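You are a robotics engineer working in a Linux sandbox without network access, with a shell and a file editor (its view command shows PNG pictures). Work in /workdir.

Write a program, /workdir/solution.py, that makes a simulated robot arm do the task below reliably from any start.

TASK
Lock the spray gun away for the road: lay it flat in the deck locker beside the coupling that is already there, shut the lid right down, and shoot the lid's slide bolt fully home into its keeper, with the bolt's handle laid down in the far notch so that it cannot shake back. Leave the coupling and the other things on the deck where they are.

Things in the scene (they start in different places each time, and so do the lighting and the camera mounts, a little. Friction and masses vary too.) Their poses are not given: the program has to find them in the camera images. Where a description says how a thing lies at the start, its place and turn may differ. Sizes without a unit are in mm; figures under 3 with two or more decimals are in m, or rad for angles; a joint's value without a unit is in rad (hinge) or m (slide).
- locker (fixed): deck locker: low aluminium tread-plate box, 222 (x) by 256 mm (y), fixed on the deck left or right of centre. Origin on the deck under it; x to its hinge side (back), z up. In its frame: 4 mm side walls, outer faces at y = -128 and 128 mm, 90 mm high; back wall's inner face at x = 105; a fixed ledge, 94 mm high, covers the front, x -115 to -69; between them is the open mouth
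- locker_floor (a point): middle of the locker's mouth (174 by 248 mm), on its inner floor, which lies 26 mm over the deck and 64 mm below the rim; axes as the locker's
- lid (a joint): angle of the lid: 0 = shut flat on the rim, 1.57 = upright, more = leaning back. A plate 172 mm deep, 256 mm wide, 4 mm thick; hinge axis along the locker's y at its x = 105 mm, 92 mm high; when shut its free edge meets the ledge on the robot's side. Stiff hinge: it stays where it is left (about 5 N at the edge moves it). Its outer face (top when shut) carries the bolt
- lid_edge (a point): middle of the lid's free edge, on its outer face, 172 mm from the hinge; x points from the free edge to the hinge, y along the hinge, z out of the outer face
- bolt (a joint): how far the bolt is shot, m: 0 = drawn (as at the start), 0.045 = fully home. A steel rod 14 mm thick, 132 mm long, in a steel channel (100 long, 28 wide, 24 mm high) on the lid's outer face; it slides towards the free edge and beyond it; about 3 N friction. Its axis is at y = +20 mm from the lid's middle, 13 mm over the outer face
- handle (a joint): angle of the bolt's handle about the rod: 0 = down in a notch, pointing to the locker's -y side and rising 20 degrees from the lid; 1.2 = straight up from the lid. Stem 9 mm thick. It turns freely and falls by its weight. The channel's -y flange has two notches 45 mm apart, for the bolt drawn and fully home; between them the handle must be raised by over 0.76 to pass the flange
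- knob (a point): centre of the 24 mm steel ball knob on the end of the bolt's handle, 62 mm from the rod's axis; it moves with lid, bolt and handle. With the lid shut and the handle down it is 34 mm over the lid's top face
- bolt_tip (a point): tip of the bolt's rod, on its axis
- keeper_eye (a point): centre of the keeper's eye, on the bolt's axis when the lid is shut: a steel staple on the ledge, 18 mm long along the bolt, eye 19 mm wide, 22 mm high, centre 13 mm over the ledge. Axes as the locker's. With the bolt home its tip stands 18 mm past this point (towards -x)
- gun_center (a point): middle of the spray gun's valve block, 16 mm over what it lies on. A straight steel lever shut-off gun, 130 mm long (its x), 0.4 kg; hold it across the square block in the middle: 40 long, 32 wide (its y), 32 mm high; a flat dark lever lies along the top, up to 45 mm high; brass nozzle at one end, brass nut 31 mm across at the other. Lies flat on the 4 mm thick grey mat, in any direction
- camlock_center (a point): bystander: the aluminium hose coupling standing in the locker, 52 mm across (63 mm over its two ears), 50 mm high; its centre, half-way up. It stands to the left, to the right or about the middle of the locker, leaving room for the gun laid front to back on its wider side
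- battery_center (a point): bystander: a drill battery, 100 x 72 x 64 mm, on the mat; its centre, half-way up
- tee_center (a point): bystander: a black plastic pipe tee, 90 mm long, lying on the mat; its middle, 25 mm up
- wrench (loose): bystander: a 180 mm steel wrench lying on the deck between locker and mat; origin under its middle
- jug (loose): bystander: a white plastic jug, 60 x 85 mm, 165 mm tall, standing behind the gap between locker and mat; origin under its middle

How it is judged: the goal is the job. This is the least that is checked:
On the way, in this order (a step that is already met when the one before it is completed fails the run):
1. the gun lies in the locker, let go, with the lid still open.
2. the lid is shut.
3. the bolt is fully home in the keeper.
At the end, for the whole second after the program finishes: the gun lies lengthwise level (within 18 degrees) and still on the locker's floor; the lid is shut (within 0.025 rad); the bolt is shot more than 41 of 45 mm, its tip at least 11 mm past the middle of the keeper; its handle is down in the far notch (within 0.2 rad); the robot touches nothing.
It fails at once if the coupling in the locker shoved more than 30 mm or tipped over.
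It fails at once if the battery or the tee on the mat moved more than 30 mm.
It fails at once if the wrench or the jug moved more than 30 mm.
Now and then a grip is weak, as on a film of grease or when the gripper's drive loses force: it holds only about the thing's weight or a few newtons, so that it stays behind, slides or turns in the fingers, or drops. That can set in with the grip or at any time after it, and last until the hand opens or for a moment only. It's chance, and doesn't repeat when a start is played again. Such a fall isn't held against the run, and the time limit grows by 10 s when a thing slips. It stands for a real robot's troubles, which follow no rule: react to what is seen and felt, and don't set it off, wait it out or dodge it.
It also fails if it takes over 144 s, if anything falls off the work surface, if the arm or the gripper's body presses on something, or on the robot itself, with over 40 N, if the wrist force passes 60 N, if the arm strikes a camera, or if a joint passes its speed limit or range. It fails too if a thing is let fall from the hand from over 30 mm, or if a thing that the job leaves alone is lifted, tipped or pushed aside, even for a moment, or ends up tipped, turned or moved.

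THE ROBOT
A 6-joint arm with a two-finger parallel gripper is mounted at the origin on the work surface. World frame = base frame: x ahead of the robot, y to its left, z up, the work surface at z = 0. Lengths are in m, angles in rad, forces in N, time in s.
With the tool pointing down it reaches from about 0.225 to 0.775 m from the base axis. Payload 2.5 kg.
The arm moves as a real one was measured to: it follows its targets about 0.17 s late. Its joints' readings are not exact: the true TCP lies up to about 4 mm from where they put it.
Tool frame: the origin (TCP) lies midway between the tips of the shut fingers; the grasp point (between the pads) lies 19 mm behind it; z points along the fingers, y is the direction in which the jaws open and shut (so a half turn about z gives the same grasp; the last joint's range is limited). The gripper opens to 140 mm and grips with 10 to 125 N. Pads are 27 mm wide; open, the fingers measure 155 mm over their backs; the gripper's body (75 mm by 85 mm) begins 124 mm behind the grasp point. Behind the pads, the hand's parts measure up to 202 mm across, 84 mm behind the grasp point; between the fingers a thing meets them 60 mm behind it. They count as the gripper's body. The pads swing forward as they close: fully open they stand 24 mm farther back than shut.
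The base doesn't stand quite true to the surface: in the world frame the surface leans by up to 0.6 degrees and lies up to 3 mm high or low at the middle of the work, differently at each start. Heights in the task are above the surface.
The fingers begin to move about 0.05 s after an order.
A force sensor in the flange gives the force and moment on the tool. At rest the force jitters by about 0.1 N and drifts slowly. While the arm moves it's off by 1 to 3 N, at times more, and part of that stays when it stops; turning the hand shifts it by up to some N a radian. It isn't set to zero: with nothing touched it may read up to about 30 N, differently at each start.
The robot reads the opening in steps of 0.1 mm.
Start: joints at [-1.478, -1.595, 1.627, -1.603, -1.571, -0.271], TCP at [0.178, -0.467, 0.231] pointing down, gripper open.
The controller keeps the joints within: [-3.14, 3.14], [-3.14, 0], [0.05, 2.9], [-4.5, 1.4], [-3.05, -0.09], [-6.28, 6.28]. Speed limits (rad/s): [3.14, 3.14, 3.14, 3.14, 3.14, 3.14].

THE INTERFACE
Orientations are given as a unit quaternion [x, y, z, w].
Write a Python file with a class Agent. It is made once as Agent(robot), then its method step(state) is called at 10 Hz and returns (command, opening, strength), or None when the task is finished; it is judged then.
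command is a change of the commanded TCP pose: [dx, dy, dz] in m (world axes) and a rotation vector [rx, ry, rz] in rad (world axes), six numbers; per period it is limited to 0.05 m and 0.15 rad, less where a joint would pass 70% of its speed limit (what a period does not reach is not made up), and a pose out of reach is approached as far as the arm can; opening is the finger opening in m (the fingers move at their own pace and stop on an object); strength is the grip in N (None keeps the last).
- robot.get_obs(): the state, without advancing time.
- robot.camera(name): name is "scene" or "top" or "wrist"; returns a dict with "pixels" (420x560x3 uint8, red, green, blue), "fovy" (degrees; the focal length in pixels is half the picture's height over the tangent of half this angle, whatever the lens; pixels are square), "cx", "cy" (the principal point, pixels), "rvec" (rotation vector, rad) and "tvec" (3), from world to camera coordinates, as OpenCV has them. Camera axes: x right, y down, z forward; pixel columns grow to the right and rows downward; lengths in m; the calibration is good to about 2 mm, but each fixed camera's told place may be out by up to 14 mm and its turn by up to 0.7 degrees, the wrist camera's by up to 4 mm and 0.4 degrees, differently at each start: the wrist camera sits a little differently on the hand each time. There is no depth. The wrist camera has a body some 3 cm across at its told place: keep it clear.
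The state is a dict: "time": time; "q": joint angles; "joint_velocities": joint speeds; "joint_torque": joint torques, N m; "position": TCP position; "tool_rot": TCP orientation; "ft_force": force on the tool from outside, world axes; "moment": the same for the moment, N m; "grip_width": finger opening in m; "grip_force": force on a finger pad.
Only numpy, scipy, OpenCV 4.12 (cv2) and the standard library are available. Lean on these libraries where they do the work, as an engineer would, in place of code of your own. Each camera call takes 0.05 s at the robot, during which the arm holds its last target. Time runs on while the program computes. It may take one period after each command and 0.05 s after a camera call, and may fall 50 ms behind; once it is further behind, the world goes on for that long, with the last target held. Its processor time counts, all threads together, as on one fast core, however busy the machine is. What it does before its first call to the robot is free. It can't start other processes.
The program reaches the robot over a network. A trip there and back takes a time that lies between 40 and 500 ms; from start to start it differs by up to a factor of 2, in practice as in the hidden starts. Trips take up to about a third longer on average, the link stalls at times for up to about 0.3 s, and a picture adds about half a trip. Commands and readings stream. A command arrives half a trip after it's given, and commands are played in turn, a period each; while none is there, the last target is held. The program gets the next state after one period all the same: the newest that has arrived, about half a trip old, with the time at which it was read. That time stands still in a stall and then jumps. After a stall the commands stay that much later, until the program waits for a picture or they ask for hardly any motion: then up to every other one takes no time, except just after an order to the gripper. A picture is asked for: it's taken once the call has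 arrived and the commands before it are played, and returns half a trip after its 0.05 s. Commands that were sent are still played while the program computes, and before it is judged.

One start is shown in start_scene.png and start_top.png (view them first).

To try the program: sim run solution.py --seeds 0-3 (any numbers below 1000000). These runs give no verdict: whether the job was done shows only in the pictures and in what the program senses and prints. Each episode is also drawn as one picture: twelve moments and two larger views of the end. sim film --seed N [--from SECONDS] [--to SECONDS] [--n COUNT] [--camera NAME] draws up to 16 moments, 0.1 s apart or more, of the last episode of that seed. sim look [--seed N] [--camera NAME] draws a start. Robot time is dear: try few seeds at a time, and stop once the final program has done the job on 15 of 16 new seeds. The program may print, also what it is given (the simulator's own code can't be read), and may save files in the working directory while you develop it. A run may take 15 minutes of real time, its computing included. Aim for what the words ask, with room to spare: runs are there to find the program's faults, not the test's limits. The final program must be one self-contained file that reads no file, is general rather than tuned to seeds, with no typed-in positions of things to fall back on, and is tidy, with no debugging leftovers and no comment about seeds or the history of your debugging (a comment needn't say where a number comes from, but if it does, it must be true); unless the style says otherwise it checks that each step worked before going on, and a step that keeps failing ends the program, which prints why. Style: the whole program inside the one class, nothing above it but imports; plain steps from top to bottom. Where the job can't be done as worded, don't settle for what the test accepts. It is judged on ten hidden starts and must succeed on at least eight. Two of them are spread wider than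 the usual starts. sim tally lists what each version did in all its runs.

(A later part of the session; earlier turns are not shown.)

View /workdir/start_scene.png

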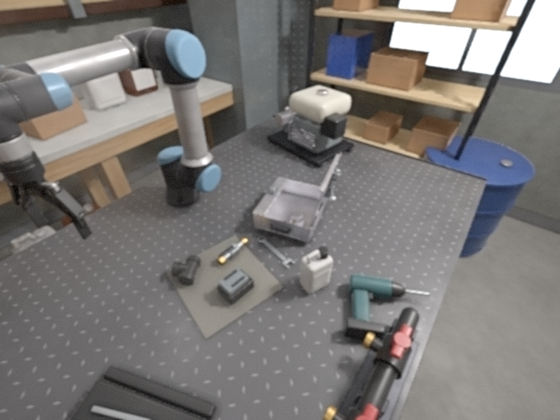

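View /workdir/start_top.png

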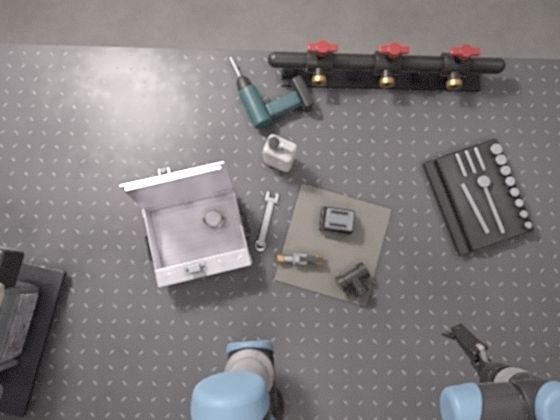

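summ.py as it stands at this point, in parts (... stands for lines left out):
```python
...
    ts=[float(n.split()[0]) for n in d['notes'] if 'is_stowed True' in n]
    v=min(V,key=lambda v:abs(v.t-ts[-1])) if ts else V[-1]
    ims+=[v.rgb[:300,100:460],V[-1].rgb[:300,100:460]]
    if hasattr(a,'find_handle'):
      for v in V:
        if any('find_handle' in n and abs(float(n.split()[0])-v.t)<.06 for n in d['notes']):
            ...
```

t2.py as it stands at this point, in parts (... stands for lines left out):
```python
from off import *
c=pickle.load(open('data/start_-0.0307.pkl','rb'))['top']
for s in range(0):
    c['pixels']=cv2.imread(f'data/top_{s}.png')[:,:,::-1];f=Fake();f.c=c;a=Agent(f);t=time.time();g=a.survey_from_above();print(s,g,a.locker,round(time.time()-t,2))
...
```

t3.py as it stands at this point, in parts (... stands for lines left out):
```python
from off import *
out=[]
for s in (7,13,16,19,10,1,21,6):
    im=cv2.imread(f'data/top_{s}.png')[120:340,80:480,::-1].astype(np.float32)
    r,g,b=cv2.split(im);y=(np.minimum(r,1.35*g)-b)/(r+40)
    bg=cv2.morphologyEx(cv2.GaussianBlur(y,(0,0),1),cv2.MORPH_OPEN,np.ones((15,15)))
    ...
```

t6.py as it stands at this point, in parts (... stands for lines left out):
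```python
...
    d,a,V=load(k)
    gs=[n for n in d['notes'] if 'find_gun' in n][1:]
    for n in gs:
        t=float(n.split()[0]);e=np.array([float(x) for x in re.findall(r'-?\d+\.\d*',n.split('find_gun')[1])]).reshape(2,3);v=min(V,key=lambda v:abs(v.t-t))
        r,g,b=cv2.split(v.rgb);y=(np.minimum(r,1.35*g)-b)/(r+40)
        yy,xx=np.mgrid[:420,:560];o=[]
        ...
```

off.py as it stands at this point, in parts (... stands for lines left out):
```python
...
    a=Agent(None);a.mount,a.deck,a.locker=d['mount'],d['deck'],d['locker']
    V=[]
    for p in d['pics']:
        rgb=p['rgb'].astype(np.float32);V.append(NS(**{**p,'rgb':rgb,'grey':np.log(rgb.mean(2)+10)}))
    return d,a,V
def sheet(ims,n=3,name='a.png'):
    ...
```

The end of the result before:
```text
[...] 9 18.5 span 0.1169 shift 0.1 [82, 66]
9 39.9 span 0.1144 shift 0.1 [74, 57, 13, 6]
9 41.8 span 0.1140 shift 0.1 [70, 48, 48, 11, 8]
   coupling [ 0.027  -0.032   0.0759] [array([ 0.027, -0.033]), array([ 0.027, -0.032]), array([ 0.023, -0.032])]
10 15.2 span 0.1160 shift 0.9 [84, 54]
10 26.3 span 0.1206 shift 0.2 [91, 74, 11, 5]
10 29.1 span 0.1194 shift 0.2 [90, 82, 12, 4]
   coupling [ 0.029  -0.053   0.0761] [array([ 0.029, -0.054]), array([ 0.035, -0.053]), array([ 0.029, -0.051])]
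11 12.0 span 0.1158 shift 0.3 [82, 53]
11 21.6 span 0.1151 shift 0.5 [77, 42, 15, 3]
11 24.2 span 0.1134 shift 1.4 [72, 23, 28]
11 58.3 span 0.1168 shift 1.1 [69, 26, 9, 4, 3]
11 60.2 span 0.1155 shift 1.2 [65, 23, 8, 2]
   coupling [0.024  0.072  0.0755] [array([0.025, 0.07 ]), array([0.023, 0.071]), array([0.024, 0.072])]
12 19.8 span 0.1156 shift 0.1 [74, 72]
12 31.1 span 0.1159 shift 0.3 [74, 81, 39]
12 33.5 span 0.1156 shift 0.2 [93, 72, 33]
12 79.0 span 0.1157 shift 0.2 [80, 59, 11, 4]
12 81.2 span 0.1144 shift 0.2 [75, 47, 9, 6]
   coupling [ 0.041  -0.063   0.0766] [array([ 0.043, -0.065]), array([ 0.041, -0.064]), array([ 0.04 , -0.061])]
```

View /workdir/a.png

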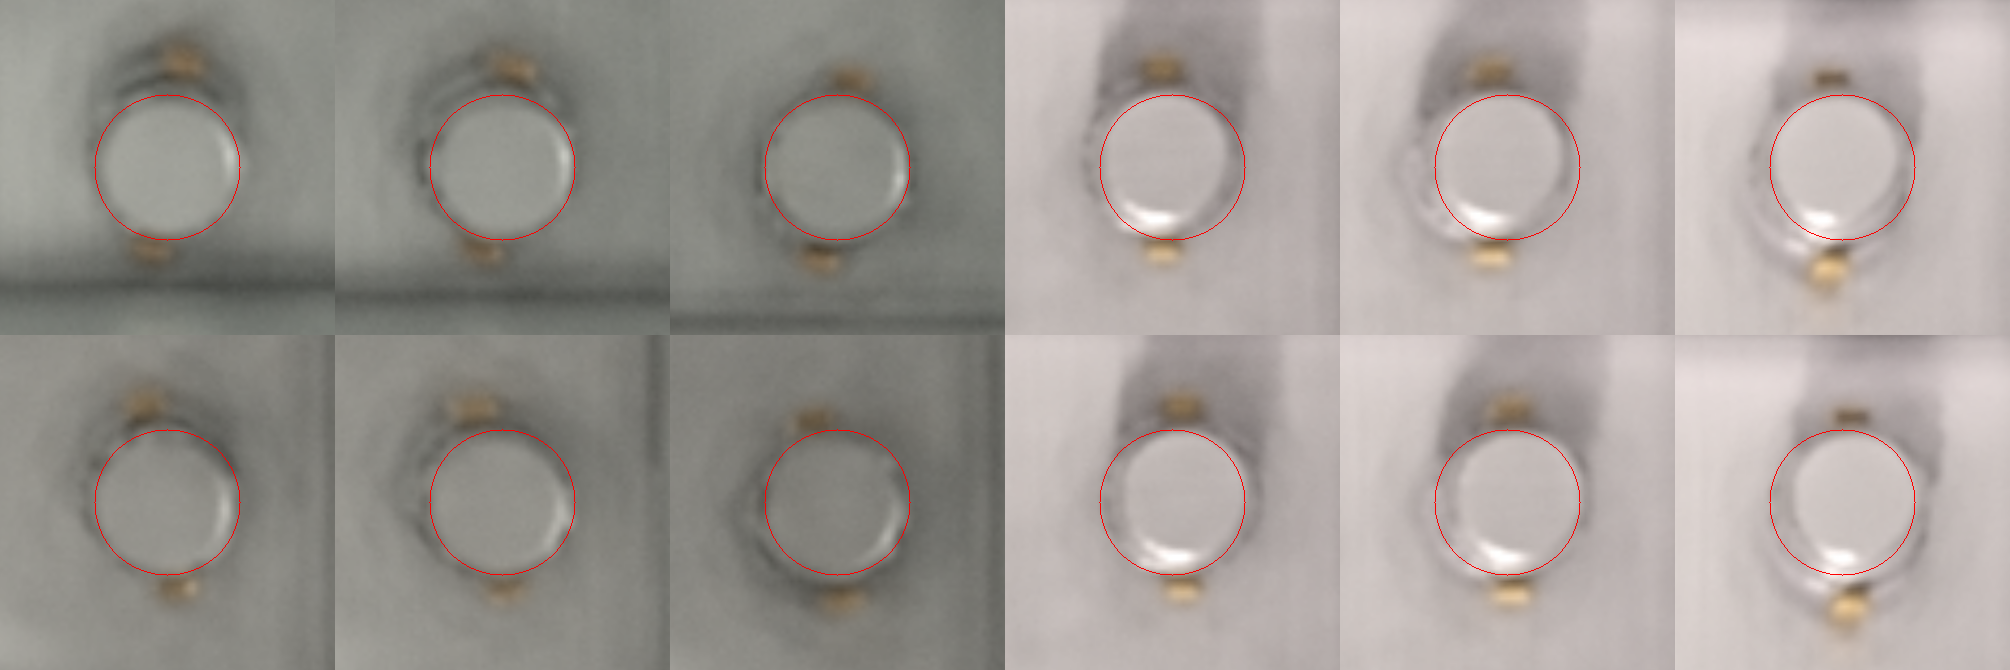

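```bash
cd /workdir; cat > solution.py <<'E'
import itertools
from types import SimpleNamespace

import cv2
import numpy as np
from scipy.ndimage import map_coordinates
from scipy.optimize import least_squares
from scipy.spatial import cKDTree
from scipy.spatial.transform import Rotation


class Agent:
    """Stows the spray gun in the deck locker, shuts the lid and shoots the bolt.

    The steps are generators: every value they yield is one period's command.
    The tool always points down, so a pose is a position and a yaw (the heading of tool x).
    Lengths are in m, angles in rad, forces in N.
    """

    # The locker, in its own frame.
    FRONT, LEDGE_BACK, MOUTH_X, HINGE_X, HALF_WIDTH = -0.115, -0.069, 0.018, 0.105, 0.128
    FLOOR, RIM, HINGE_Z, TOP = 0.026, 0.090, 0.092, 0.094
    LID_DEPTH, LID_RIB = 0.172, 0.012
    # The bolt on the shut lid: its axis, the knob's x when drawn, its stroke, the handle's length and rest angle.
    BOLT_Y, BOLT_Z, KNOB_X, STROKE = 0.020, 0.107, 0.020, 0.045
    HANDLE, HANDLE_REST = 0.062, np.radians(20)
    # The gun: height of its axis, distance between the middles of its brass ends; the mat's thickness.
    GUN_AXIS, BRASS_SPAN, MAT = 0.016, 0.115, 0.004
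    # The hand: camera's offset along tool x, half a pad's width, full opening, how far back the open pads stand.
    CAMERA_AHEAD, PAD_HALF, WIDE_OPEN, OPEN_PADS_BACK = 0.071, 0.0135, 0.14, 0.024
    # Fingertip heights: over what the gun lies on when gripping it, clear of the open lid, clear of all else.
    GRIP_HEIGHT, OVER_LID, OVER_THINGS = 0.011, 0.31, 0.20
    # Middle of the arm's working area, about which the top picture is searched.
    WORK_AREA = np.array([0.52, 0.0, 0.02])

    class Failed(Exception):
        """A step could not be done."""

    def __init__(self, robot):
        self.robot = robot
        self.state = None
        self.target = self.yaw = None      # commanded pose
        self.opening, self.strength = self.WIDE_OPEN, 28.0
        self.force_zero = np.zeros(3)
        self.mount = np.zeros(6)           # wrist camera's shift and turn from its told pose
        self.deck = np.zeros(3)            # deck plane: height at x = 0.5, slopes along x and y
        self.locker = None                 # x, y, yaw
        self.coupling = None               # in the locker's frame
        self.lid_height_error = 0.0        # felt minus seen height of the shut lid
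        self.last_held = None              # where the hand last had the gun
        self.plan = self.job()

    def step(self, state):
        self.state = state
        try:
            return next(self.plan), self.opening, self.strength
        except StopIteration:
            print("Done: gun stowed, lid shut, bolt home, handle down.")
        except self.Failed as why:
            print("Stopped:", why)
        return None

    def job(self):
        self.target, self.yaw = self.state["position"].copy(), self.measured_yaw(0.0)
        gun = self.survey_from_above()
        lid = yield from self.measure_locker()
        lid = yield from self.stand_lid_up(lid)
        yield from self.stow_gun(gun)
        yield from self.shut_lid(lid)
        yield from self.shoot_bolt()

    # ------------------------------------------------------------------ 1. find the things

    def survey_from_above(self):
        """Places the locker roughly; returns the gun's ends, also roughly."""
        for _ in range(3):
            top = self.picture("top")
            gun = self.find_gun(top, self.WORK_AREA, 0.55, 0.003)
            if gun is not None:
                self.locker = self.find_locker([top], [*self.WORK_AREA[:2], 0.0], 0.64, 0.8, 0.004, gun.mean(0))
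                return gun
        raise self.Failed("the top camera does not show the gun")

    def measure_locker(self):
        """Calibrates the wrist camera and places locker and coupling; returns the lid's angle."""
        yield from self.move([*self.target[:2], self.OVER_LID], settle=False)
        for _ in range(2):
            views = []
            for x, y, turn in ((0.0, -0.05, -np.pi / 2), (-0.02, 0.0, -np.pi), (0.0, 0.09, -np.pi)):
                yield from self.aim_camera(self.world([x, y, self.OVER_LID]), self.locker[2] + turn)
                views.append(self.picture("wrist"))
            calibrated = self.calibrate(views)
            self.locker = self.find_locker(views, self.locker, 0.24, 0.14, 0.002)
            if self.fit_locker(views) and calibrated:
                self.coupling = self.find_coupling(views)
                return self.find_lid(views)
        raise self.Failed("the wrist pictures do not fit the deck and the locker")

    def stand_lid_up(self, angle):
        """Pushes back a lid that leans over the mouth, to make room for the gun; returns its angle."""
        for tries_left in (2, 1, 0):
            if angle > 1.52:
                return angle
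            if not tries_left:
                raise self.Failed("the lid does not stand up")
            edge_x, edge_z = self.lid_edge(angle)
            inside, height = self.LID_RIB + self.PAD_HALF, edge_z - 0.035 - self.OPEN_PADS_BACK
            ahead = self.world([edge_x - inside - 0.015, 0.0, height])
            pushed = self.world([self.lid_edge(1.68)[0] - inside, 0.0, height])
            yield from self.move([*ahead[:2], self.OVER_LID], self.locker[2] - np.pi, settle=False)
            yield from self.move(ahead, speed=0.2, settle=False)
            yield from self.move(pushed, speed=0.05, settle=False)
            yield from self.move(ahead, speed=0.2, settle=False)
            yield from self.move([*ahead[:2], self.OVER_LID])
            angle = self.find_lid([self.picture("wrist")])

    # ------------------------------------------------------------------ 2. stow the gun

    def stow_gun(self, ends):
        """Picks the gun up from wherever it lies until it is seen flat on the locker's floor."""
        side = -1.0 if self.coupling[1] > 0 else 1.0
        ear, wall = self.coupling[1] + side * 0.032, side * (self.HALF_WIDTH - 0.004)
        spot = np.array([self.MOUTH_X, ear + side * min(abs(wall - ear) / 2, 0.055), self.FLOOR])
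        first_place = ends = yield from self.locate_gun(ends.mean(0), self.grasp_yaw(ends))
        for attempt in range(7):
            # There is room for the fingers where the gun lay at first. Elsewhere it may lie on its side,
            # which takes a wide opening, or close to something, which takes a narrow one.
            clear = cKDTree(first_place[:, :2]).query(ends[:, :2])[0].max() < 0.02
            opening = 0.056 if clear else (0.046, 0.068)[attempt % 2]
            if not ((yield from self.pick_gun(ends, opening, clear)) and (yield from self.lay_gun(spot))):
                print("The gun is not in the hand; looking for it again.")
            ends = yield from self.locate_gun(self.last_held, self.yaw)
            if self.is_stowed(ends):
                return
        raise self.Failed("the gun could not be laid in the locker")

    def locate_gun(self, near, yaw):
        """Returns the gun's two brass ends: from one picture if it plainly lies flat, else from two."""
        self.opening = self.WIDE_OPEN
        for _ in range(3):
            first = yield from self.look_down(near, yaw)
            rough = self.find_gun(first, np.array([*near[:2], self.support(near) + self.GUN_AXIS]), 0.26, 0.0015)
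            if rough is not None:
                middle, yaw = rough.mean(0), self.grasp_yaw(rough)
                flat = abs(np.linalg.norm(rough[1] - rough[0]) / self.BRASS_SPAN - 1) < 0.035
                under_hand = abs(np.sin(yaw - self.yaw)) < 0.3 and np.linalg.norm((middle - self.target)[:2]) < 0.05
                if flat and under_hand and not self.over_locker(middle, 0.06):
                    return rough
                # Of two places that show the gun, take the one that moves the camera farther.
                stands = middle - np.outer([0.0, 0.09], self.heading(yaw))
                baselines = (stands + self.CAMERA_AHEAD * self.heading(yaw) - self.centre(first))[:, :2]
                second = yield from self.look_down(stands[np.linalg.norm(baselines, axis=1).argmax()], yaw)
                fine = self.find_gun(second, middle, 0.16, 0.0015)
                if fine is not None:
                    return self.triangulate(first, rough, second, fine)
            # Swing the arm out of the top camera's way and search the whole deck.
            yield from self.travel([0.25, np.copysign(0.42, near[1]), self.OVER_LID], -np.pi)
            rough = self.find_gun(self.picture("top"), self.WORK_AREA, 0.55, 0.003)
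            if rough is not None:
                near, yaw = rough.mean(0), self.grasp_yaw(rough)
        raise self.Failed("the gun is not to be seen")

    def look_down(self, point, yaw):
        yield from self.travel(self.within_reach([*point[:2], self.safe_height(point)]), yaw)
        yield from self.grip(self.WIDE_OPEN)
        return self.picture("wrist")

    def pick_gun(self, ends, opening, clear):
        """Grips the valve block and lifts, feeling its way down unless the place is clear; returns whether it holds."""
        middle = ends.mean(0)
        base = self.support(middle)
        if middle[2] > base + self.GUN_AXIS + 0.014:
            base = middle[2] - self.GUN_AXIS
        grasp = self.last_held = np.array([*middle[:2], base + self.GRIP_HEIGHT])
        self.opening, self.strength = opening, 28.0
        yield from self.move([*grasp[:2], self.target[2]], self.grasp_yaw(ends), settle=False)
        if clear:
            yield from self.move(grasp + [0, 0, 0.03], speed=0.25, settle=False)
            yield from self.move(grasp, speed=0.07)
        else:
            yield from self.move([*grasp[:2], max(self.support(middle) + 0.066, base + 0.04)], speed=0.2)
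            yield from self.zero_force()
            if (yield from self.creep(grasp, 0.002, 4.0)):
                yield from self.move(self.target + [0, 0, 0.004])
        held = False
        if self.target[2] < grasp[2] + 0.012:
            yield from self.grip(0.0)
            held = not self.gun_lost()
        if not held:
            yield from self.grip(opening)
        yield from self.move([*grasp[:2], self.safe_height(grasp)], speed=0.2, settle=False)
        return held and not self.gun_lost()

    def lay_gun(self, spot):
        """Carries the gun over, lowers it until the floor takes its weight and lets go; returns whether it got there."""
        down = self.world(spot + [0, 0, self.GRIP_HEIGHT])
        yield from self.travel([*down[:2], self.OVER_THINGS], self.locker[2] - np.pi, self.gun_lost)
        if self.gun_lost():
            return False
        # The last part is felt for: the gun may have slid, turned or fallen under the fingers.
        yield from self.follow([down + [0, 0, 0.038]], 0.15, stop=self.gun_lost)
        yield from self.settle()
        yield from self.zero_force()
        if not (yield from self.creep(down + [0, 0, 0.005], 0.0025, 10.0, self.gun_lost)):
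            yield from self.creep(down - [0, 0, 0.007], 0.0013, 3.0, self.gun_lost)
        laid = not self.gun_lost()
        yield from self.grip(min(self.state["grip_width"] + 0.02, 0.06))
        yield from self.move([*down[:2], self.OVER_LID], settle=False)
        return laid

    def gun_lost(self):
        """Whether the fingers are empty; keeps track of where they last held the gun."""
        held = 0.008 < self.state["grip_width"] < 0.052
        if held:
            self.last_held = self.state["position"].copy()
        return not held

    def is_stowed(self, ends):
        heights = self.local(ends)[:, 2] - self.FLOOR - self.GUN_AXIS
        return all(self.over_locker(end, -0.004) for end in ends) and heights.max() < 0.027 and np.ptp(heights) < 0.022

    # ------------------------------------------------------------------ 3. shut the lid

    def shut_lid(self, angle):
        """Draws the open lid over with the shut fingertips, then presses it onto the rim."""
        edge_x, edge_z = self.lid_edge(angle)
        behind = self.world([max(edge_x, self.HINGE_X) + self.PAD_HALF + 0.018, self.push_y(), edge_z - 0.027])
        self.opening, self.strength = 0.0, 60.0
        yield from self.move(behind + [0, 0, 0.05], self.locker[2] - np.pi)
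        yield from self.move(behind, speed=0.1)
        yield from self.zero_force()
        arc = [self.push_point(a) for a in np.linspace(max(angle, np.pi / 2), 0.05, 40)]
        if (yield from self.follow(arc, 0.06, stop=lambda: np.linalg.norm(self.force()) > 25)):
            yield from self.move(self.state["position"] + [0, 0, 0.02], settle=False)
            raise self.Failed("something blocks the lid")
        yield from self.settle()
        yield from self.press_lid()

    def press_lid(self):
        """From just above the lid, presses until the rim is felt, and notes its true height."""
        shut = self.push_point(0.0)
        felt = yield from self.creep(shut - [0, 0, 0.009], 0.001, 9.0)
        self.lid_height_error = self.state["position"][2] - shut[2]
        yield from self.move(self.target + [0, 0, 0.09], speed=0.2, settle=False)
        if not felt or self.lid_height_error > 0.007:
            raise self.Failed("the lid does not come down on the rim")

    # ------------------------------------------------------------------ 4. shoot the bolt

    def shoot_bolt(self):
        """Works the handle from wherever it is seen until it is seen down in the far notch."""
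        shot, raised = yield from self.look_at_handle()
        for _ in range(5):
            if (yield from self.work_handle(shot, raised)):
                print("The bolt is blocked; pressing the lid down again.")
                self.opening, self.strength = 0.0, 60.0
                yield from self.move(self.push_point(0.0) + [0, 0, 0.1], self.locker[2] - np.pi)
                yield from self.move(self.push_point(0.07), speed=0.08)
                yield from self.zero_force()
                yield from self.press_lid()
            shot, raised = yield from self.look_at_handle()
            if shot > self.STROKE - 0.003 and raised < 0.2:
                return
            print("The handle is not down in the far notch.")
        raise self.Failed("the bolt could not be shot home with its handle down")

    def look_at_handle(self):
        self.opening = self.WIDE_OPEN
        yield from self.aim_camera(self.world([0.0, -0.015, self.OVER_THINGS]), self.locker[2] - np.pi / 2)
        return self.find_handle(self.picture("wrist"))

    def work_handle(self, shot, raised):
        """Grips the knob, raises it, slides it home and lays it down; returns whether the bolt was blocked.

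        The jaws close along the rod, so the ball turns between the pads and a pad pushes it home.
        """
        def hold(s, a):
            # The raised knob is held a little towards the rod, so that it presses the lid down rather than up.
            return self.handle_point(s, a, self.HANDLE - 0.0006 * a) + [0, 0, self.lid_height_error - 0.014]

        def lost():
            return not 0.019 < self.state["grip_width"] < 0.027

        up, blocked = 1.0, False
        self.opening, self.strength = 0.044, 15.0
        yield from self.move([*hold(shot, raised)[:2], self.target[2]], self.locker[2] - np.pi / 2, settle=False)
        yield from self.move(hold(shot, raised), speed=0.1)
        yield from self.zero_force()
        yield from self.grip(0.0)
        yield from self.follow([hold(shot, a) for a in np.linspace(raised, up, 15)], 0.035, stop=lost)
        yield from self.settle()
        if not lost():
            yield from self.creep(hold(self.STROKE + 0.003, up), 0.004, 12.0, lost)
            shot = self.KNOB_X - self.local(self.target)[0]
            blocked = shot < self.STROKE - 0.003 and not lost()
        if not lost() and not blocked:
            yield from self.follow([hold(shot, a) for a in np.linspace(up, 0.55, 8)], 0.035, stop=lost)
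            yield from self.settle()
            # From here on, the fingers would come down on a knob that had slipped out.
            yield from self.creep(hold(shot, 0.12), 0.003, 15.0, lost)
        yield from self.grip(0.044)
        yield from self.move([*self.target[:2], self.OVER_THINGS + self.deck_height(self.target)], speed=0.2, settle=False)
        return blocked

    # ------------------------------------------------------------------ places

    def deck_height(self, p):
        return self.deck[0] + self.deck[1] * (p[0] - 0.5) + self.deck[2] * p[1]

    def frame(self, pose):
        """Rotation and origin of a frame that stands on the deck at (x, y, yaw)."""
        turn = Rotation.from_rotvec([self.deck[2], -self.deck[1], 0]) * Rotation.from_euler("z", pose[2])
        return turn.as_matrix(), np.array([pose[0], pose[1], self.deck_height(pose)])

    def world(self, points):
        turn, origin = self.frame(self.locker)
        return np.asarray(points) @ turn.T + origin

    def local(self, points):
        turn, origin = self.frame(self.locker)
        return (np.asarray(points) - origin) @ turn

    def over_locker(self, p, margin):
        x, y, _ = self.local(p)
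        return self.FRONT - margin < x < self.HINGE_X + margin and abs(y) < self.HALF_WIDTH + margin

    def near_lid(self, local):
        """Whether hand or gun, at any of these points of the locker's frame, could meet the open lid."""
        x, y = local[..., 0], local[..., 1]
        return np.any((x > self.MOUTH_X + 0.005) & (x < 0.28) & (abs(y) < 0.21))

    def safe_height(self, p):
        """A fingertip height at which the open hand may stand and turn over this point."""
        return self.OVER_LID if self.near_lid(self.local(p)) or self.over_locker(p, 0.1) else self.OVER_THINGS

    def support(self, p):
        """Height of the locker's floor or of the mat under a point."""
        return self.deck_height(p) + (self.FLOOR if self.over_locker(p, 0.0) else self.MAT)

    def lid_edge(self, angle):
        return self.HINGE_X - self.LID_DEPTH * np.cos(angle), self.HINGE_Z + self.LID_DEPTH * np.sin(angle)

    def push_y(self):
        """Where along the lid to push it: beside the bolt, on the side nearer to the robot."""
        return min((-0.08, 0.08), key=lambda y: np.linalg.norm(self.world([self.HINGE_X, y, 0.0])))

    def push_point(self, angle):
        """The TCP that puts the fingertips' near corner on the lid's outer face at this lid angle."""
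        radius, face, c, s = 0.145, self.TOP - self.HINGE_Z, np.cos(angle), np.sin(angle)
        return self.world([self.HINGE_X - radius * c + face * s + self.PAD_HALF, self.push_y(),
                           self.HINGE_Z + radius * s + face * c])

    def handle_point(self, shot, raised, radius):
        """The point of the handle at `radius` from the rod, with the lid shut."""
        angle = self.HANDLE_REST + raised
        return self.world(np.stack(np.broadcast_arrays(
            self.KNOB_X - shot, self.BOLT_Y - radius * np.cos(angle), self.BOLT_Z + radius * np.sin(angle)), -1))

    def grasp_yaw(self, ends):
        """The yaw along the gun nearest to that for laying it down, where the camera is on the side away from the lid."""
        along = ends[1] - ends[0]
        off = np.arctan2(along[1], along[0]) - self.locker[2]
        return self.locker[2] - np.pi + (off + np.pi / 2) % np.pi - np.pi / 2

    @staticmethod
    def heading(yaw):
        return np.array([np.cos(yaw), np.sin(yaw), 0.0])

    @staticmethod
    def within_reach(p):
        radius = np.hypot(p[0], p[1])
        scale = np.clip(radius, 0.27, 0.71 if p[2] > 0.25 else 0.77) / radius
        return np.array([p[0] * scale, p[1] * scale, p[2]])

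    # ------------------------------------------------------------------ moving and feeling

    def measured_yaw(self, near):
        x_axis = Rotation.from_quat(self.state["tool_rot"]).apply([1, 0, 0])
        return near + (np.arctan2(x_axis[1], x_axis[0]) - near + np.pi) % (2 * np.pi) - np.pi

    def command(self, position, yaw):
        change = np.array([*(position - self.target), 0.0, 0.0, yaw - self.yaw])
        self.target, self.yaw = position, yaw
        return change

    def follow(self, points, speed, yaw=None, stop=lambda: False):
        """Runs along a polyline, starting and ending gently; returns whether `stop` cut it short."""
        path = np.vstack([self.target, points])
        run = np.r_[0, np.cumsum(np.linalg.norm(np.diff(path, axis=0), axis=1) + 1e-9)]
        first_yaw = self.yaw
        turn = 0.0 if yaw is None else yaw - first_yaw
        # The last joint turns the hand and also makes up for the swing of the base.
        seconds = max(run[-1] / speed, abs(turn) / 1.2, (abs(turn) + run[-1] / 0.35) / 1.9)
        ramp = int(np.clip(np.sqrt(run[-1] + 0.2 * abs(turn)) * 12, 1, 6))
        pace = np.convolve(np.ones(int(seconds * 10) + 1), np.ones(ramp))
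        for share in np.cumsum(pace) / pace.sum():
            if stop():
                return True
            point = np.array([np.interp(share * run[-1], run, axis) for axis in path.T])
            yield self.command(point, first_yaw + share * turn)
        return False

    def settle(self):
        """Waits until the arm stands still at its target; returns whether it does."""
        for _ in range(25):
            arrived = (np.linalg.norm(self.state["position"] - self.target) < 0.001
                       and abs(self.measured_yaw(self.yaw) - self.yaw) < 0.005)
            if arrived and np.abs(self.state["joint_velocities"]).max() < 0.02:
                return True
            yield np.zeros(6)
        return False

    def arrive(self):
        """Settles in free space, and makes up for anything that the controller has cut off."""
        goal, yaw = self.target, self.yaw
        if (yield from self.settle()):
            return
        self.target, self.yaw = self.state["position"].copy(), self.measured_yaw(yaw)
        yield from self.follow([goal], 0.1, yaw)
        if not (yield from self.settle()):
            raise self.Failed(f"the arm does not reach {np.round(goal, 3)}")

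    def move(self, position, yaw=None, speed=0.35, settle=True):
        yield from self.follow([position], speed, yaw)
        if settle:
            yield from self.arrive()

    def travel(self, goal, yaw, stop=lambda: False):
        """Goes to a pose at a height that clears the things on the deck, passing beside or over the lid."""
        start, end = self.local(self.target), self.local(goal)
        height, corners = max(self.target[2], goal[2]), []
        if height < self.OVER_LID - 0.01 and self.near_lid(np.linspace(start, end, 40)):
            corner = np.array([0.0, np.copysign(0.23, start[1]), 0.0])
            if self.near_lid(np.linspace([start, end], [corner, corner], 40)):
                height = self.OVER_LID
            else:
                corners = [self.world(corner)]
        if height > self.target[2] + 0.03:
            yield from self.move([*self.target[:2], height], settle=False)
        cut = yield from self.follow([[*p[:2], height] for p in (*corners, goal)], 0.35, yaw, stop)
        if not cut and height > goal[2]:
            yield from self.move(goal, settle=False)
        yield from self.arrive()

    def aim_camera(self, above, yaw):
        """Brings the wrist camera over a point, with the fingertips at that point's height."""
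        yield from self.move(self.within_reach(above - self.CAMERA_AHEAD * self.heading(yaw)), yaw)

    def zero_force(self):
        readings = []
        for _ in range(3):
            yield np.zeros(6)
            readings.append(self.state["ft_force"])
        self.force_zero = np.mean(readings, axis=0)

    def force(self):
        return self.state["ft_force"] - self.force_zero

    def creep(self, goal, lead, limit, stop=lambda: False):
        """Goes straight on until the opposing force passes `limit`; returns whether it did.

        The command never runs more than `lead` ahead of the reported position, which bounds the force
        of a contact however late the news of it comes.
        """
        length = np.linalg.norm(goal - self.target)
        way = (goal - self.target) / length
        droop = np.clip((self.target - self.state["position"]) @ way, -0.0005, 0.0005)
        for _ in range(int(length / lead * 15) + 15):
            left, ahead = (goal - self.target) @ way, (self.target - self.state["position"]) @ way - droop
            if -self.force() @ way > limit:
                yield self.command(self.target - way * max(ahead, 0.0), self.yaw)
                return True
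            if stop() or (left < 1e-6 and ahead < 0.0004):
                break
            yield self.command(self.target + way * max(min(left, lead / 4, lead - ahead), 0.0), self.yaw)
        return False

    def grip(self, opening):
        """Orders an opening and waits until the fingers have reached it or stand still on something."""
        self.opening = opening
        first = last = self.state
        for period in range(25):
            width = self.state["grip_width"]
            if abs(width - opening) < 0.0005:
                return
            if self.state["time"] - last["time"] > 0.15:
                begun = abs(width - first["grip_width"]) > 0.002 or period > 12
                if begun and abs(width - last["grip_width"]) < 0.0004:
                    return
                last = self.state
            yield np.zeros(6)

    # ------------------------------------------------------------------ cameras

    def picture(self, name):
        shot = self.robot.camera(name)
        turn = Rotation.from_rotvec(shot["rvec"]).as_matrix()
        rgb = shot["pixels"].astype(np.float32)
        focal = rgb.shape[0] / 2 / np.tan(np.radians(shot["fovy"]) / 2)
        matrix = np.array([[focal, 0, shot["cx"]], [0, focal, shot["cy"]], [0, 0, 1]])
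        grey = rgb.mean(2)
        return SimpleNamespace(wrist=name == "wrist", rgb=rgb, grey=grey, log_grey=np.log(grey + 10),
                               matrix=matrix, turn=turn, place=-turn.T @ shot["tvec"])

    def centre(self, view):
        return view.place + view.wrist * (view.turn.T @ self.mount[:3])

    def projection(self, view):
        """The matrix that takes an offset from the camera's centre to homogeneous pixels."""
        return view.matrix @ Rotation.from_rotvec(-self.mount[3:] * view.wrist).as_matrix() @ view.turn

    def project(self, view, points):
        pixels = (points - self.centre(view)) @ self.projection(view).T
        return pixels[..., :2] / pixels[..., 2:]

    def plan_view(self, view, image, middle, yaw, half, cell):
        """Resamples an image on a level square whose columns count along `yaw`; also returns the cells' x and y."""
        n = round(half / cell)
        axes = cell * np.c_[self.heading(yaw), self.heading(yaw + np.pi / 2)]
        warp = self.projection(view) @ np.c_[axes, middle - self.centre(view) - axes @ [n, n]]
        flat = cv2.warpPerspective(image, warp, (2 * n + 1, 2 * n + 1), flags=cv2.INTER_LINEAR | cv2.WARP_INVERSE_MAP,
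                                   borderMode=cv2.BORDER_REPLICATE)
        ticks = np.arange(-n, n + 1)
        return flat, [middle[k] + axes[k, 0] * ticks + axes[k, 1] * ticks[:, None] for k in (0, 1)]

    @staticmethod
    def sample(image, pixels):
        return map_coordinates(image, [pixels[..., 1], pixels[..., 0]], order=1, mode="nearest")

    @staticmethod
    def slopes(image):
        return cv2.Sobel(image, -1, 1, 0) / 8, cv2.Sobel(image, -1, 0, 1) / 8

    @staticmethod
    def edge_agreement(gx, gy, nx, ny, faint):
        """Towards 1 for an edge with normal (nx, ny), -1 for one at right angles, 0 for slopes under `faint`."""
        return ((gx * nx + gy * ny) ** 2 - (gy * nx - gx * ny) ** 2) / (gx ** 2 + gy ** 2 + faint ** 2)

    @staticmethod
    def tread_marks(view):
        """Homogeneous pixel centres of the deck's small bright tread marks."""
        rows, columns = view.grey.shape
        ground = cv2.medianBlur(view.grey.astype(np.uint8), 15).astype(np.float32)
        relief = cv2.GaussianBlur(view.grey, (0, 0), 0.7) - ground
        _, labels, boxes, _ = cv2.connectedComponentsWithStats((relief > 8).astype(np.uint8))
        marks = []
        for label, (x, y, w, h, area) in enumerate(boxes):
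            if 6 <= area <= 150 and x > 3 and y > 3 and x + w < columns - 3 and y + h < rows - 3:
                box = np.s_[y - 3:y + h + 3, x - 3:x + w + 3]
                if np.ptp(ground[box]) <= 14 and relief[box].min() > -8:
                    m = cv2.moments((relief[box] - 7) * (labels[box] == label))
                    marks.append([x - 3 + m["m10"] / m["m00"], y - 3 + m["m01"] / m["m00"], 1.0])
        return np.reshape(marks, (-1, 3))

    def calibrate(self, views):
        """Fits the camera mount and deck plane that make the views' tread marks coincide; returns whether they do."""
        marks = [self.tread_marks(view) for view in views]
        if min(map(len, marks)) == 0:
            return False
        spread = np.array([0.003] * 3 + [0.005] * 3 + [0.004] + [0.007] * 2)

        def on_deck(scaled):
            self.mount, self.deck = np.split(scaled * spread, [6])
            points = []
            for view, pixels in zip(views, marks):
                eye, rays = self.centre(view), pixels @ np.linalg.inv(self.projection(view)).T
                reach = (self.deck_height(eye) - eye[2]) / (rays[:, 2] - rays[:, :2] @ self.deck[1:])
                points.append(eye[:2] + rays[:, :2] * reach[:, None])
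            return points

        def mismatch(scaled, pairs):
            points = on_deck(scaled)
            gaps = [(points[i] - points[j][nearest]) * weight[:, None] for i, j, nearest, weight in pairs]
            return np.r_[scaled, np.vstack(gaps).ravel()]

        scaled = np.zeros(9)
        for gate in (0.018, 0.009, 0.005, 0.003, 0.002):
            points, pairs = on_deck(scaled), []
            for i, j in itertools.combinations(range(len(views)), 2):
                distance, nearest = cKDTree(points[j]).query(points[i])
                weight = np.maximum(1 - (distance / gate) ** 2, 0)
                # The marks of a pair of views share the arm's error, so together they count as one measurement.
                pairs.append((i, j, nearest, weight / np.sqrt(weight @ weight + 5) / 0.0002))
            scaled = least_squares(mismatch, scaled, args=(pairs,), max_nfev=6).x
        on_deck(scaled)
        return sum(np.count_nonzero(weight) for *_, weight in pairs) >= 20

    def find_locker(self, views, guess, half, yaw_range, cell, away_from=None):
        """The pose (x, y, yaw) at which the ledge and the side walls lie on the strongest edges."""
        middle = np.array([*guess[:2], self.deck_height(guess) + self.HINGE_Z])
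        length, best_score, best_pose = round(0.08 / cell) | 1, -np.inf, None

        def at(image, x, y):
            return np.roll(image, (-round(y / cell), -round(x / cell)), (0, 1))

        def edge(slope):
            """Favours an edge that is brighter on the locker's side."""
            return np.sqrt(np.minimum(np.maximum(slope, -0.25 * slope), 0.1))

        for yaw in guess[2] + np.arange(-yaw_range, yaw_range + 1e-6, 9 * cell):
            score = 0.0
            for view in views:
                flat, (x, y) = self.plan_view(view, view.log_grey, middle, yaw, half, cell)
                gx, gy = self.slopes(cv2.GaussianBlur(flat, (0, 0), 0.8))
                gx, gy = cv2.blur(gx, (1, length)), cv2.blur(gy, (length, 1))
                front, back, right, left = edge(gx), edge(-gx), edge(gy), edge(-gy)
                for s in (-0.085, 0.0, 0.085):
                    score = score + at(front, self.FRONT, s) + 0.6 * at(back, self.LEDGE_BACK, s)
                for s in (-0.072, -0.005, 0.06):
                    score = score + at(right, s, -self.HALF_WIDTH) + at(left, s, self.HALF_WIDTH)
            allowed = (np.hypot(x - middle[0], y - middle[1]) < half - 0.15) & (x > 0.28) & (np.hypot(x, y) < 0.75)
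            if away_from is not None:
                allowed &= np.hypot(x - away_from[0], y - away_from[1]) > 0.18
            peak = np.argmax(score * allowed)
            if score.flat[peak] > best_score:
                best_score, best_pose = score.flat[peak], np.array([x.flat[peak], y.flat[peak], yaw])
        return best_pose

    def fit_locker(self, views):
        """Refines the locker's pose on its front and side outlines; returns whether they fit."""
        across, along = np.linspace(-0.12, 0.12, 25), np.linspace(-0.11, 0.07, 19)
        outline = np.array([[self.FRONT, y, self.TOP] for y in across]
                           + [[x, side * self.HALF_WIDTH, self.TOP if x < self.LEDGE_BACK else self.RIM]
                              for side in (-1, 1) for x in along])
        sides = np.array([[1.0, 0, 0], [0, 1, 0], [0, -1, 0]])
        inward = np.repeat(sides, [len(across), len(along), len(along)], axis=0)
        rows = np.arange(len(outline))

        def misfit_mm(pose, seen, model, normal):
            turn, origin = self.frame(pose)
            return (((seen - origin) @ turn - model) * normal).sum(1) * 1000

        for reach in (0.005, 0.003):
            steps = np.linspace(-reach, reach, 41)
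            scans = outline[:, None] + inward[:, None] * steps[:, None]
            found = []
            for view in views:
                inner, outer = (self.sample(view.grey, self.project(view, self.world(scans + d * inward[:, None])))
                                for d in (0.0007, -0.0007))
                contrast = np.maximum(inner - outer, 0.4 * (outer - inner))
                peak = contrast.argmax(1)
                good = (peak > 0) & (peak < len(steps) - 1) & (contrast[rows, peak] > 3)
                found.append((self.world(scans[rows, peak])[good], outline[good], inward[good]))
            seen, model, normal = (np.vstack(part) for part in zip(*found))
            if len(seen) < 50:
                return False
            fit = least_squares(misfit_mm, self.locker, loss="soft_l1", x_scale=[1, 1, 10], args=(seen, model, normal))
            self.locker = fit.x
        return all(np.sum((normal @ side > 0.5) & (abs(fit.fun) < 2.0)) > 20 for side in sides)

    def find_lid(self, views):
        """The angle at which the open lid's free edge and sides lie on the strongest edges."""
        angles = np.arange(1.1, 2.3, 0.005)[:, None]
        lines = [(self.LID_DEPTH, np.linspace(y, y + 0.06, 15)) for y in (-0.12, -0.06, 0.0, 0.06)]
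        lines += [(np.linspace(r, r + 0.07, 15), y) for r in (0.03, 0.10) for y in (-self.HALF_WIDTH, self.HALF_WIDTH)]
        score = 0.0
        for view in views:
            slopes = self.slopes(view.log_grey)
            for radius, y in lines:
                x = self.HINGE_X - radius * np.cos(angles) + (self.TOP - self.HINGE_Z) * np.sin(angles)
                z = self.HINGE_Z + radius * np.sin(angles)
                pixels = self.project(view, self.world(np.stack(np.broadcast_arrays(x, y, z), -1)))
                way = pixels[:, -1] - pixels[:, 0]
                way /= np.linalg.norm(way, axis=1, keepdims=True)
                gx, gy = (self.sample(slope, pixels) for slope in slopes)
                score = score + np.sqrt(np.minimum(abs(np.median(gx * way[:, 1:] - gy * way[:, :1], axis=1)), 0.1))
        return angles[score.argmax(), 0]

    def find_coupling(self, views):
        """The coupling's place in the locker, from the round edge of its top."""
        cell, radius, score = 0.001, 0.022, 0.0
        middle = self.world([self.MOUTH_X, 0.0, self.FLOOR + 0.05])
        for view in views:
            smooth = cv2.GaussianBlur(view.log_grey, (0, 0), 0.6)
            flat, (x, y) = self.plan_view(view, smooth, middle, self.locker[2], 0.14, cell)
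            gx, gy = self.slopes(flat)
            for a in np.arange(0, 2 * np.pi, np.pi / 16):
                shift = -np.round(radius / cell * np.array([np.sin(a), np.cos(a)])).astype(int)
                score = score + np.roll(self.edge_agreement(gx, gy, np.cos(a), np.sin(a), 0.01), shift, (0, 1))
        n = len(score) // 2
        mouth = np.s_[n - 100:n + 101, n - 62:n + 63]
        peak = cv2.GaussianBlur(score, (0, 0), 1.0)[mouth].argmax()
        return self.local([x[mouth].flat[peak], y[mouth].flat[peak], middle[2]])

    def find_gun(self, view, middle, half, cell):
        """The gun's two brass ends as they appear at the height of `middle`, or None."""
        red, green, blue = cv2.split(view.rgb)
        yellow = (np.minimum(red, 1.35 * green) - blue) / (red + 40)
        above_mat = float(np.median(yellow)) + (0.10 if view.wrist else 0.08)
        brass = np.clip(yellow - above_mat, 0, 0.15) * (red > green)
        brass[[0, -1]] = brass[:, [0, -1]] = 0
        if self.coupling is not None:
            # The coupling's ears are brass too.
            ears = self.world(self.coupling + [[0, 0, -0.015], [0.036, 0, -0.015]])
            (u, v), rim = self.project(view, ears)
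            rows, columns = np.indices(brass.shape)
            brass[np.hypot(columns - u, rows - v) < np.linalg.norm(rim - [u, v])] *= 0.3
        flat, (x, y) = self.plan_view(view, brass, middle, 0.0, half, cell)
        soft = cv2.GaussianBlur(flat, (0, 0), 0.008 / cell)
        soft[np.hypot(x, y) > 0.85] = 0
        peaks = np.flatnonzero((soft == cv2.dilate(soft, np.ones((7, 7)))) & (soft > 0.003))
        blobs = []
        for peak in peaks[np.argsort(-soft.flat[peaks])][:12]:
            spot = np.array([x.flat[peak], y.flat[peak], middle[2]])
            for _ in range(3):
                weight = flat * (np.hypot(x - spot[0], y - spot[1]) < 0.026)
                spot[:2] = np.average(x, weights=weight), np.average(y, weights=weight)
            blobs.append((weight.sum(), spot))
        pairs = [(a * b, p, q) for (a, p), (b, q) in itertools.combinations(blobs, 2)
                 if 0.75 < np.linalg.norm(p - q) / self.BRASS_SPAN < 1.35]
        return np.array(max(pairs, key=lambda pair: pair[0])[1:]) if pairs else None

    def triangulate(self, first, first_ends, second, second_ends):
        if (first_ends[1] - first_ends[0]) @ (second_ends[1] - second_ends[0]) < 0:
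            first_ends = first_ends[::-1]
        cameras = [self.projection(view) @ np.c_[np.eye(3), -self.centre(view)] for view in (first, second)]
        ends = cv2.triangulatePoints(*cameras, self.project(first, first_ends).T, self.project(second, second_ends).T)
        return (ends[:3] / ends[3]).T

    def find_handle(self, view):
        """How far the bolt is shot and the handle raised, from the outlines of knob and stem."""
        shot, raised = np.meshgrid(np.arange(-0.003, 0.0481, 0.0005), np.arange(-0.04, 1.25, 0.02))
        # Between the notches the flange keeps the handle up.
        possible = (raised > 0.66) | (shot < 0.004) | (shot > self.STROKE - 0.004)
        shot, raised = shot[possible], raised[possible]
        slopes = self.slopes(view.log_grey)

        def agreement(pixels, normals):
            return self.edge_agreement(*(self.sample(slope, pixels) for slope in slopes), *normals.T, 0.025).mean(-1)

        balls = self.handle_point(shot, raised, self.HANDLE)
        centres = self.project(view, balls)[:, None]
        scale = view.matrix[0, 0] / ((balls - self.centre(view)) @ view.turn[2])[:, None, None]
        around = np.linspace(0, 2 * np.pi, 40, endpoint=False)
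        ring = np.c_[np.cos(around), np.sin(around)]
        score = agreement(centres + 0.012 * scale * ring, ring)
        # The stem shows on the rod's side of the knob, and must not go on beyond it.
        axes = self.project(view, self.world([[0, 0, self.TOP], [0.01, 0, self.TOP], [0, -0.01, self.TOP]]))
        sideways, outwards = ((axis - axes[0]) / np.linalg.norm(axis - axes[0]) for axis in axes[1:])
        stem = self.project(view, self.handle_point(shot[:, None], raised[:, None], np.linspace(0.016, 0.046, 10)))
        beyond = centres + scale * np.linspace(0.015, 0.03, 8)[:, None] * outwards
        for offset in (-0.004, 0.004):
            shift = offset * scale * sideways
            score += 0.15 * (agreement(stem + shift, sideways) - np.maximum(agreement(beyond + shift, sideways), 0))
        best = score.argmax()
        return np.clip(shot[best], 0.0, self.STROKE), max(raised[best], 0.0)
E
sed -i "s/'grey':np.log(rgb.mean(2)+10)/'grey':rgb.mean(2),'log_grey':np.log(rgb.mean(2)+10)/" off.py
python3 - <<'E'
s=open('summ.py').read()
i=s.index("    if hasattr(a,'find_handle')");j=s.index("sheet(ims")
open('summ.py','w').write(s[:i]+s[j:])
E
cat > t8.py <<'E'
from off import *
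import re
c=pickle.load(open('data/start_-0.0307.pkl','rb'))['top'];R_=[]
for s in range(72):
    c['pixels']=cv2.imread(f'data/top_{s}.png')[:,:,::-1];f=Fake();f.c=c;a=Agent(f);g=a.survey_from_above();R_.append([s,*a.locker,*g.mean(0)[:2],np.linalg.norm(g[0]-g[1])])
np.set_printoptions(precision=3);print(np.array(R_))
for k in range(1,13):
    d,a,V=load(k);L=a.locker.copy();ok=a.calibrate(V[1:4]);a.locker=a.find_locker(V[1:4],L+[.02,-.02,.05],.24,.14,.002);ok2=a.fit_locker(V[1:4]);a.coupling=a.find_coupling(V[1:4])
    o=[]
    for n in [n for n in d['notes'] if 'find_gun' in n][1:]:
        t=float(n.split()[0]);e=np.array([float(x) for x in re.findall(r'-?\d+\.\d*',n.split('find_gun')[1])]).reshape(2,3);v=min(V,key=lambda v:abs(v.t-t))
        o.append(1000*np.linalg.norm(a.find_gun(v,e.mean(0),.26,.0015).mean(0)-e.mean(0)))
    print(k,ok,ok2,(a.locker-L)*1000,a.coupling,round(a.find_lid(V[1:4]),2),np.array(o).round(1),np.array(a.find_handle(V[-1])))
E
python3 t8.py; awk 'length>120' solution.py
```

```text
[[ 0.     0.445  0.29  -0.296  0.627 -0.227  0.117]
 [ 1.     0.522 -0.14   0.244  0.42   0.241  0.118]
 [ 2.     0.568  0.083 -0.224  0.545 -0.207  0.119]
 [ 3.     0.44  -0.282  0.028  0.481  0.164  0.114]
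 [ 4.     0.501  0.185 -0.224  0.461 -0.216  0.116]
 [ 5.     0.506 -0.192 -0.116  0.591  0.25   0.114]
 [ 6.     0.465  0.291 -0.044  0.555 -0.018  0.118]
 [ 7.     0.483 -0.196 -0.188  0.484  0.202  0.114]
 [ 8.     0.495  0.215  0.136  0.421 -0.148  0.115]
 [ 9.     0.465 -0.29   0.172  0.611  0.339  0.114]
 [10.     0.514  0.205 -0.188  0.473 -0.218  0.118]
 [11.     0.538  0.239 -0.26   0.713 -0.218  0.115]
 [12.     0.548 -0.217 -0.188  0.544  0.31   0.116]
 [13.     0.491 -0.319 -0.116  0.412  0.187  0.115]
 [14.     0.455 -0.333  0.208  0.658  0.131  0.116]
 [15.     0.51   0.335 -0.224  0.436 -0.286  0.117]
 [16.     0.485 -0.302 -0.116  0.485  0.168  0.115]
 [17.     0.493  0.249 -0.116  0.402 -0.377  0.114]
 [18.     0.497 -0.315 -0.224  0.542  0.323  0.115]
 [19.     0.42  -0.296 -0.26   0.566  0.122  0.115]
 [20.     0.462 -0.256 -0.008  0.465  0.15   0.116]
 [21.     0.52   0.265 -0.26   0.62  -0.159  0.116]
 [22.     0.479 -0.277  0.1    0.69   0.234  0.116]
 [23.     0.463  0.218 -0.224  0.452 -0.085  0.118]
 [24.     0.436 -0.294  0.028  0.568  0.196  0.117]
 [25.     0.557  0.102 -0.044  0.572 -0.204  0.116]
 [26.     0.474  0.297  0.1    0.41  -0.225  0.117]
 [27.     0.507 -0.28  -0.116  0.541 -0.014  0.115]
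 [28.     0.47   0.233 -0.26   0.486 -0.164  0.116]
 [29.     0.43   0.3   -0.116  0.688 -0.178  0.118]
 [30.     0.485  0.298  0.064  0.479 -0.37   0.118]
 [31.     0.437  0.296 -0.044  0.425 -0.217  0.114]
 [32.     0.478 -0.217 -0.08   0.563  0.09   0.117]
 [33.     0.496 -0.321 -0.188  0.517  0.151  0.117]
 [34.     0.427  0.204  0.1    0.519 -0.21   0.113]
 [35.     0.505 -0.156  0.244  0.366  0.313  0.116]
 [36.     0.519  0.285 -0.08   0.575 -0.125  0.118]
 [37.     0.505 -0.287  0.172  0.599  0.183  0.118]
 [38.     0.47   0.273  0.064  0.535 -0.348  0.112]
 [39.     0.417 -0.294 -0.116  0.487  0.34   0.12 ]
 [40.     0.458 -0.31  -0.224  0.551  0.105  0.116]
 [41.     0.448  0.324  0.208  0.579 -0.274  0.113]
 [42.     0.528  0.238  0.1    0.356 -0.196  0.114]
 [43.     0.538  0.221  0.136  0.544 -0.232  0.116]
 [44.     0.489  0.243  0.208  0.544 -0.225  0.118]
 [45.     0.517  0.272  0.172  0.491 -0.314  0.115]
 [46.     0.474  0.261  0.1    0.385 -0.204  0.114]
 [47.     0.475  0.192 -0.188  0.575 -0.308  0.118]
 [48.     0.494  0.182  0.1    0.531 -0.313  0.115]
 [49.     0.422  0.292  0.1    0.585 -0.23   0.117]
 [50.     0.476  0.179  0.244  0.395 -0.285  0.112]
 [51.     0.457 -0.359 -0.152  0.592  0.242  0.117]
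 [52.     0.474 -0.191 -0.296  0.454  0.226  0.116]
 [53.     0.547 -0.158  0.244  0.338  0.35   0.114]
 [54.     0.488 -0.247  0.064  0.551  0.223  0.116]
 [55.     0.563 -0.094 -0.188  0.539  0.232  0.115]
 [56.     0.484  0.201  0.136  0.493 -0.325  0.115]
 [57.     0.457  0.168 -0.152  0.519 -0.373  0.117]
 [58.     0.485 -0.201 -0.152  0.574  0.351  0.12 ]
 [59.     0.511 -0.216 -0.08   0.553  0.172  0.117]
 [60.     0.446 -0.337  0.28   0.433  0.326  0.12 ]
 [61.     0.48  -0.328  0.136  0.607  0.255  0.119]
 [62.     0.512 -0.238 -0.152  0.57   0.127  0.114]
 [63.     0.522 -0.264 -0.008  0.691  0.081  0.12 ]
 [64.     0.488 -0.202 -0.08   0.594  0.255  0.121]
 [65.     0.486 -0.278 -0.152  0.502  0.221  0.119]
 [66.     0.432 -0.286  0.1    0.547  0.151  0.118]
 [67.     0.424 -0.307 -0.116  0.526  0.134  0.118]
 [68.     0.54   0.199  0.1    0.62  -0.276  0.118]
 [69.     0.471  0.186  0.172  0.577 -0.35   0.117]
 [70.     0.501  0.21   0.244  0.589 -0.125  0.116]
 [71.     0.458  0.277  0.064  0.441 -0.183  0.116]]
1 True True [-0.007  0.003  0.051] [0.024 0.072 0.076] 1.56 [0.3 1.1 1.5] [0.045 0.   ]
2 True True [-0.006  0.002 -0.02 ] [ 0.041 -0.063  0.077] 1.44 [0.2 0.1 0.2] [0.045 0.   ]
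3 True True [ 0.013  0.01  -0.019] [0.042 0.042 0.076] 1.69 [0.  0.5 1.2] [0.045 0.   ]
4 True True [0.007 0.007 0.085] [ 0.018 -0.027  0.076] 1.63 [0.1 0.1 0.3] [0.045 0.   ]
5 True True [0.002 0.013 0.075] [ 0.034 -0.052  0.076] 1.55 [1.  0.2 0.2] [0.045 0.   ]
6 True True [-0.008 -0.001 -0.048] [0.046 0.032 0.076] 1.57 [0.7 0.3 0.5] [0.045 0.   ]
7 True True [-0.003 -0.012  0.013] [ 0.041 -0.049  0.076] 1.7 [0.1 0.4 0.7] [0.045 0.   ]
8 True True [ 0.012  0.014 -0.119] [-0.001 -0.02   0.076] 1.53 [0.1 0.7 0.9] [0.045 0.   ]
9 True True [-0.004 -0.003 -0.02 ] [ 0.027 -0.032  0.076] 1.46 [0.1 0.1 0.1] [0.044 0.   ]
10 True True [ 0.004 -0.002 -0.008] [ 0.029 -0.052  0.076] 1.55 [0.9 0.2 0.2] [0.045 0.   ]
11 True True [ 0.    -0.009 -0.034] [0.024 0.072 0.076] 1.56 [0.3 0.5 1.4 1.1 1.2] [0.045 0.   ]
12 True True [-0.002 -0.002  0.062] [ 0.041 -0.063  0.077] 1.43 [0.1 0.3 0.2 0.2 0.2] [0.045 0.   ]
        """Carries the gun over, lowers it until the floor takes its weight and lets go; returns whether it got there."""
        yield from self.move([*self.target[:2], self.OVER_THINGS + self.deck_height(self.target)], speed=0.2, settle=False)
        """The yaw along the gun nearest to that for laying it down, where the camera is on the side away from the lid."""
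```

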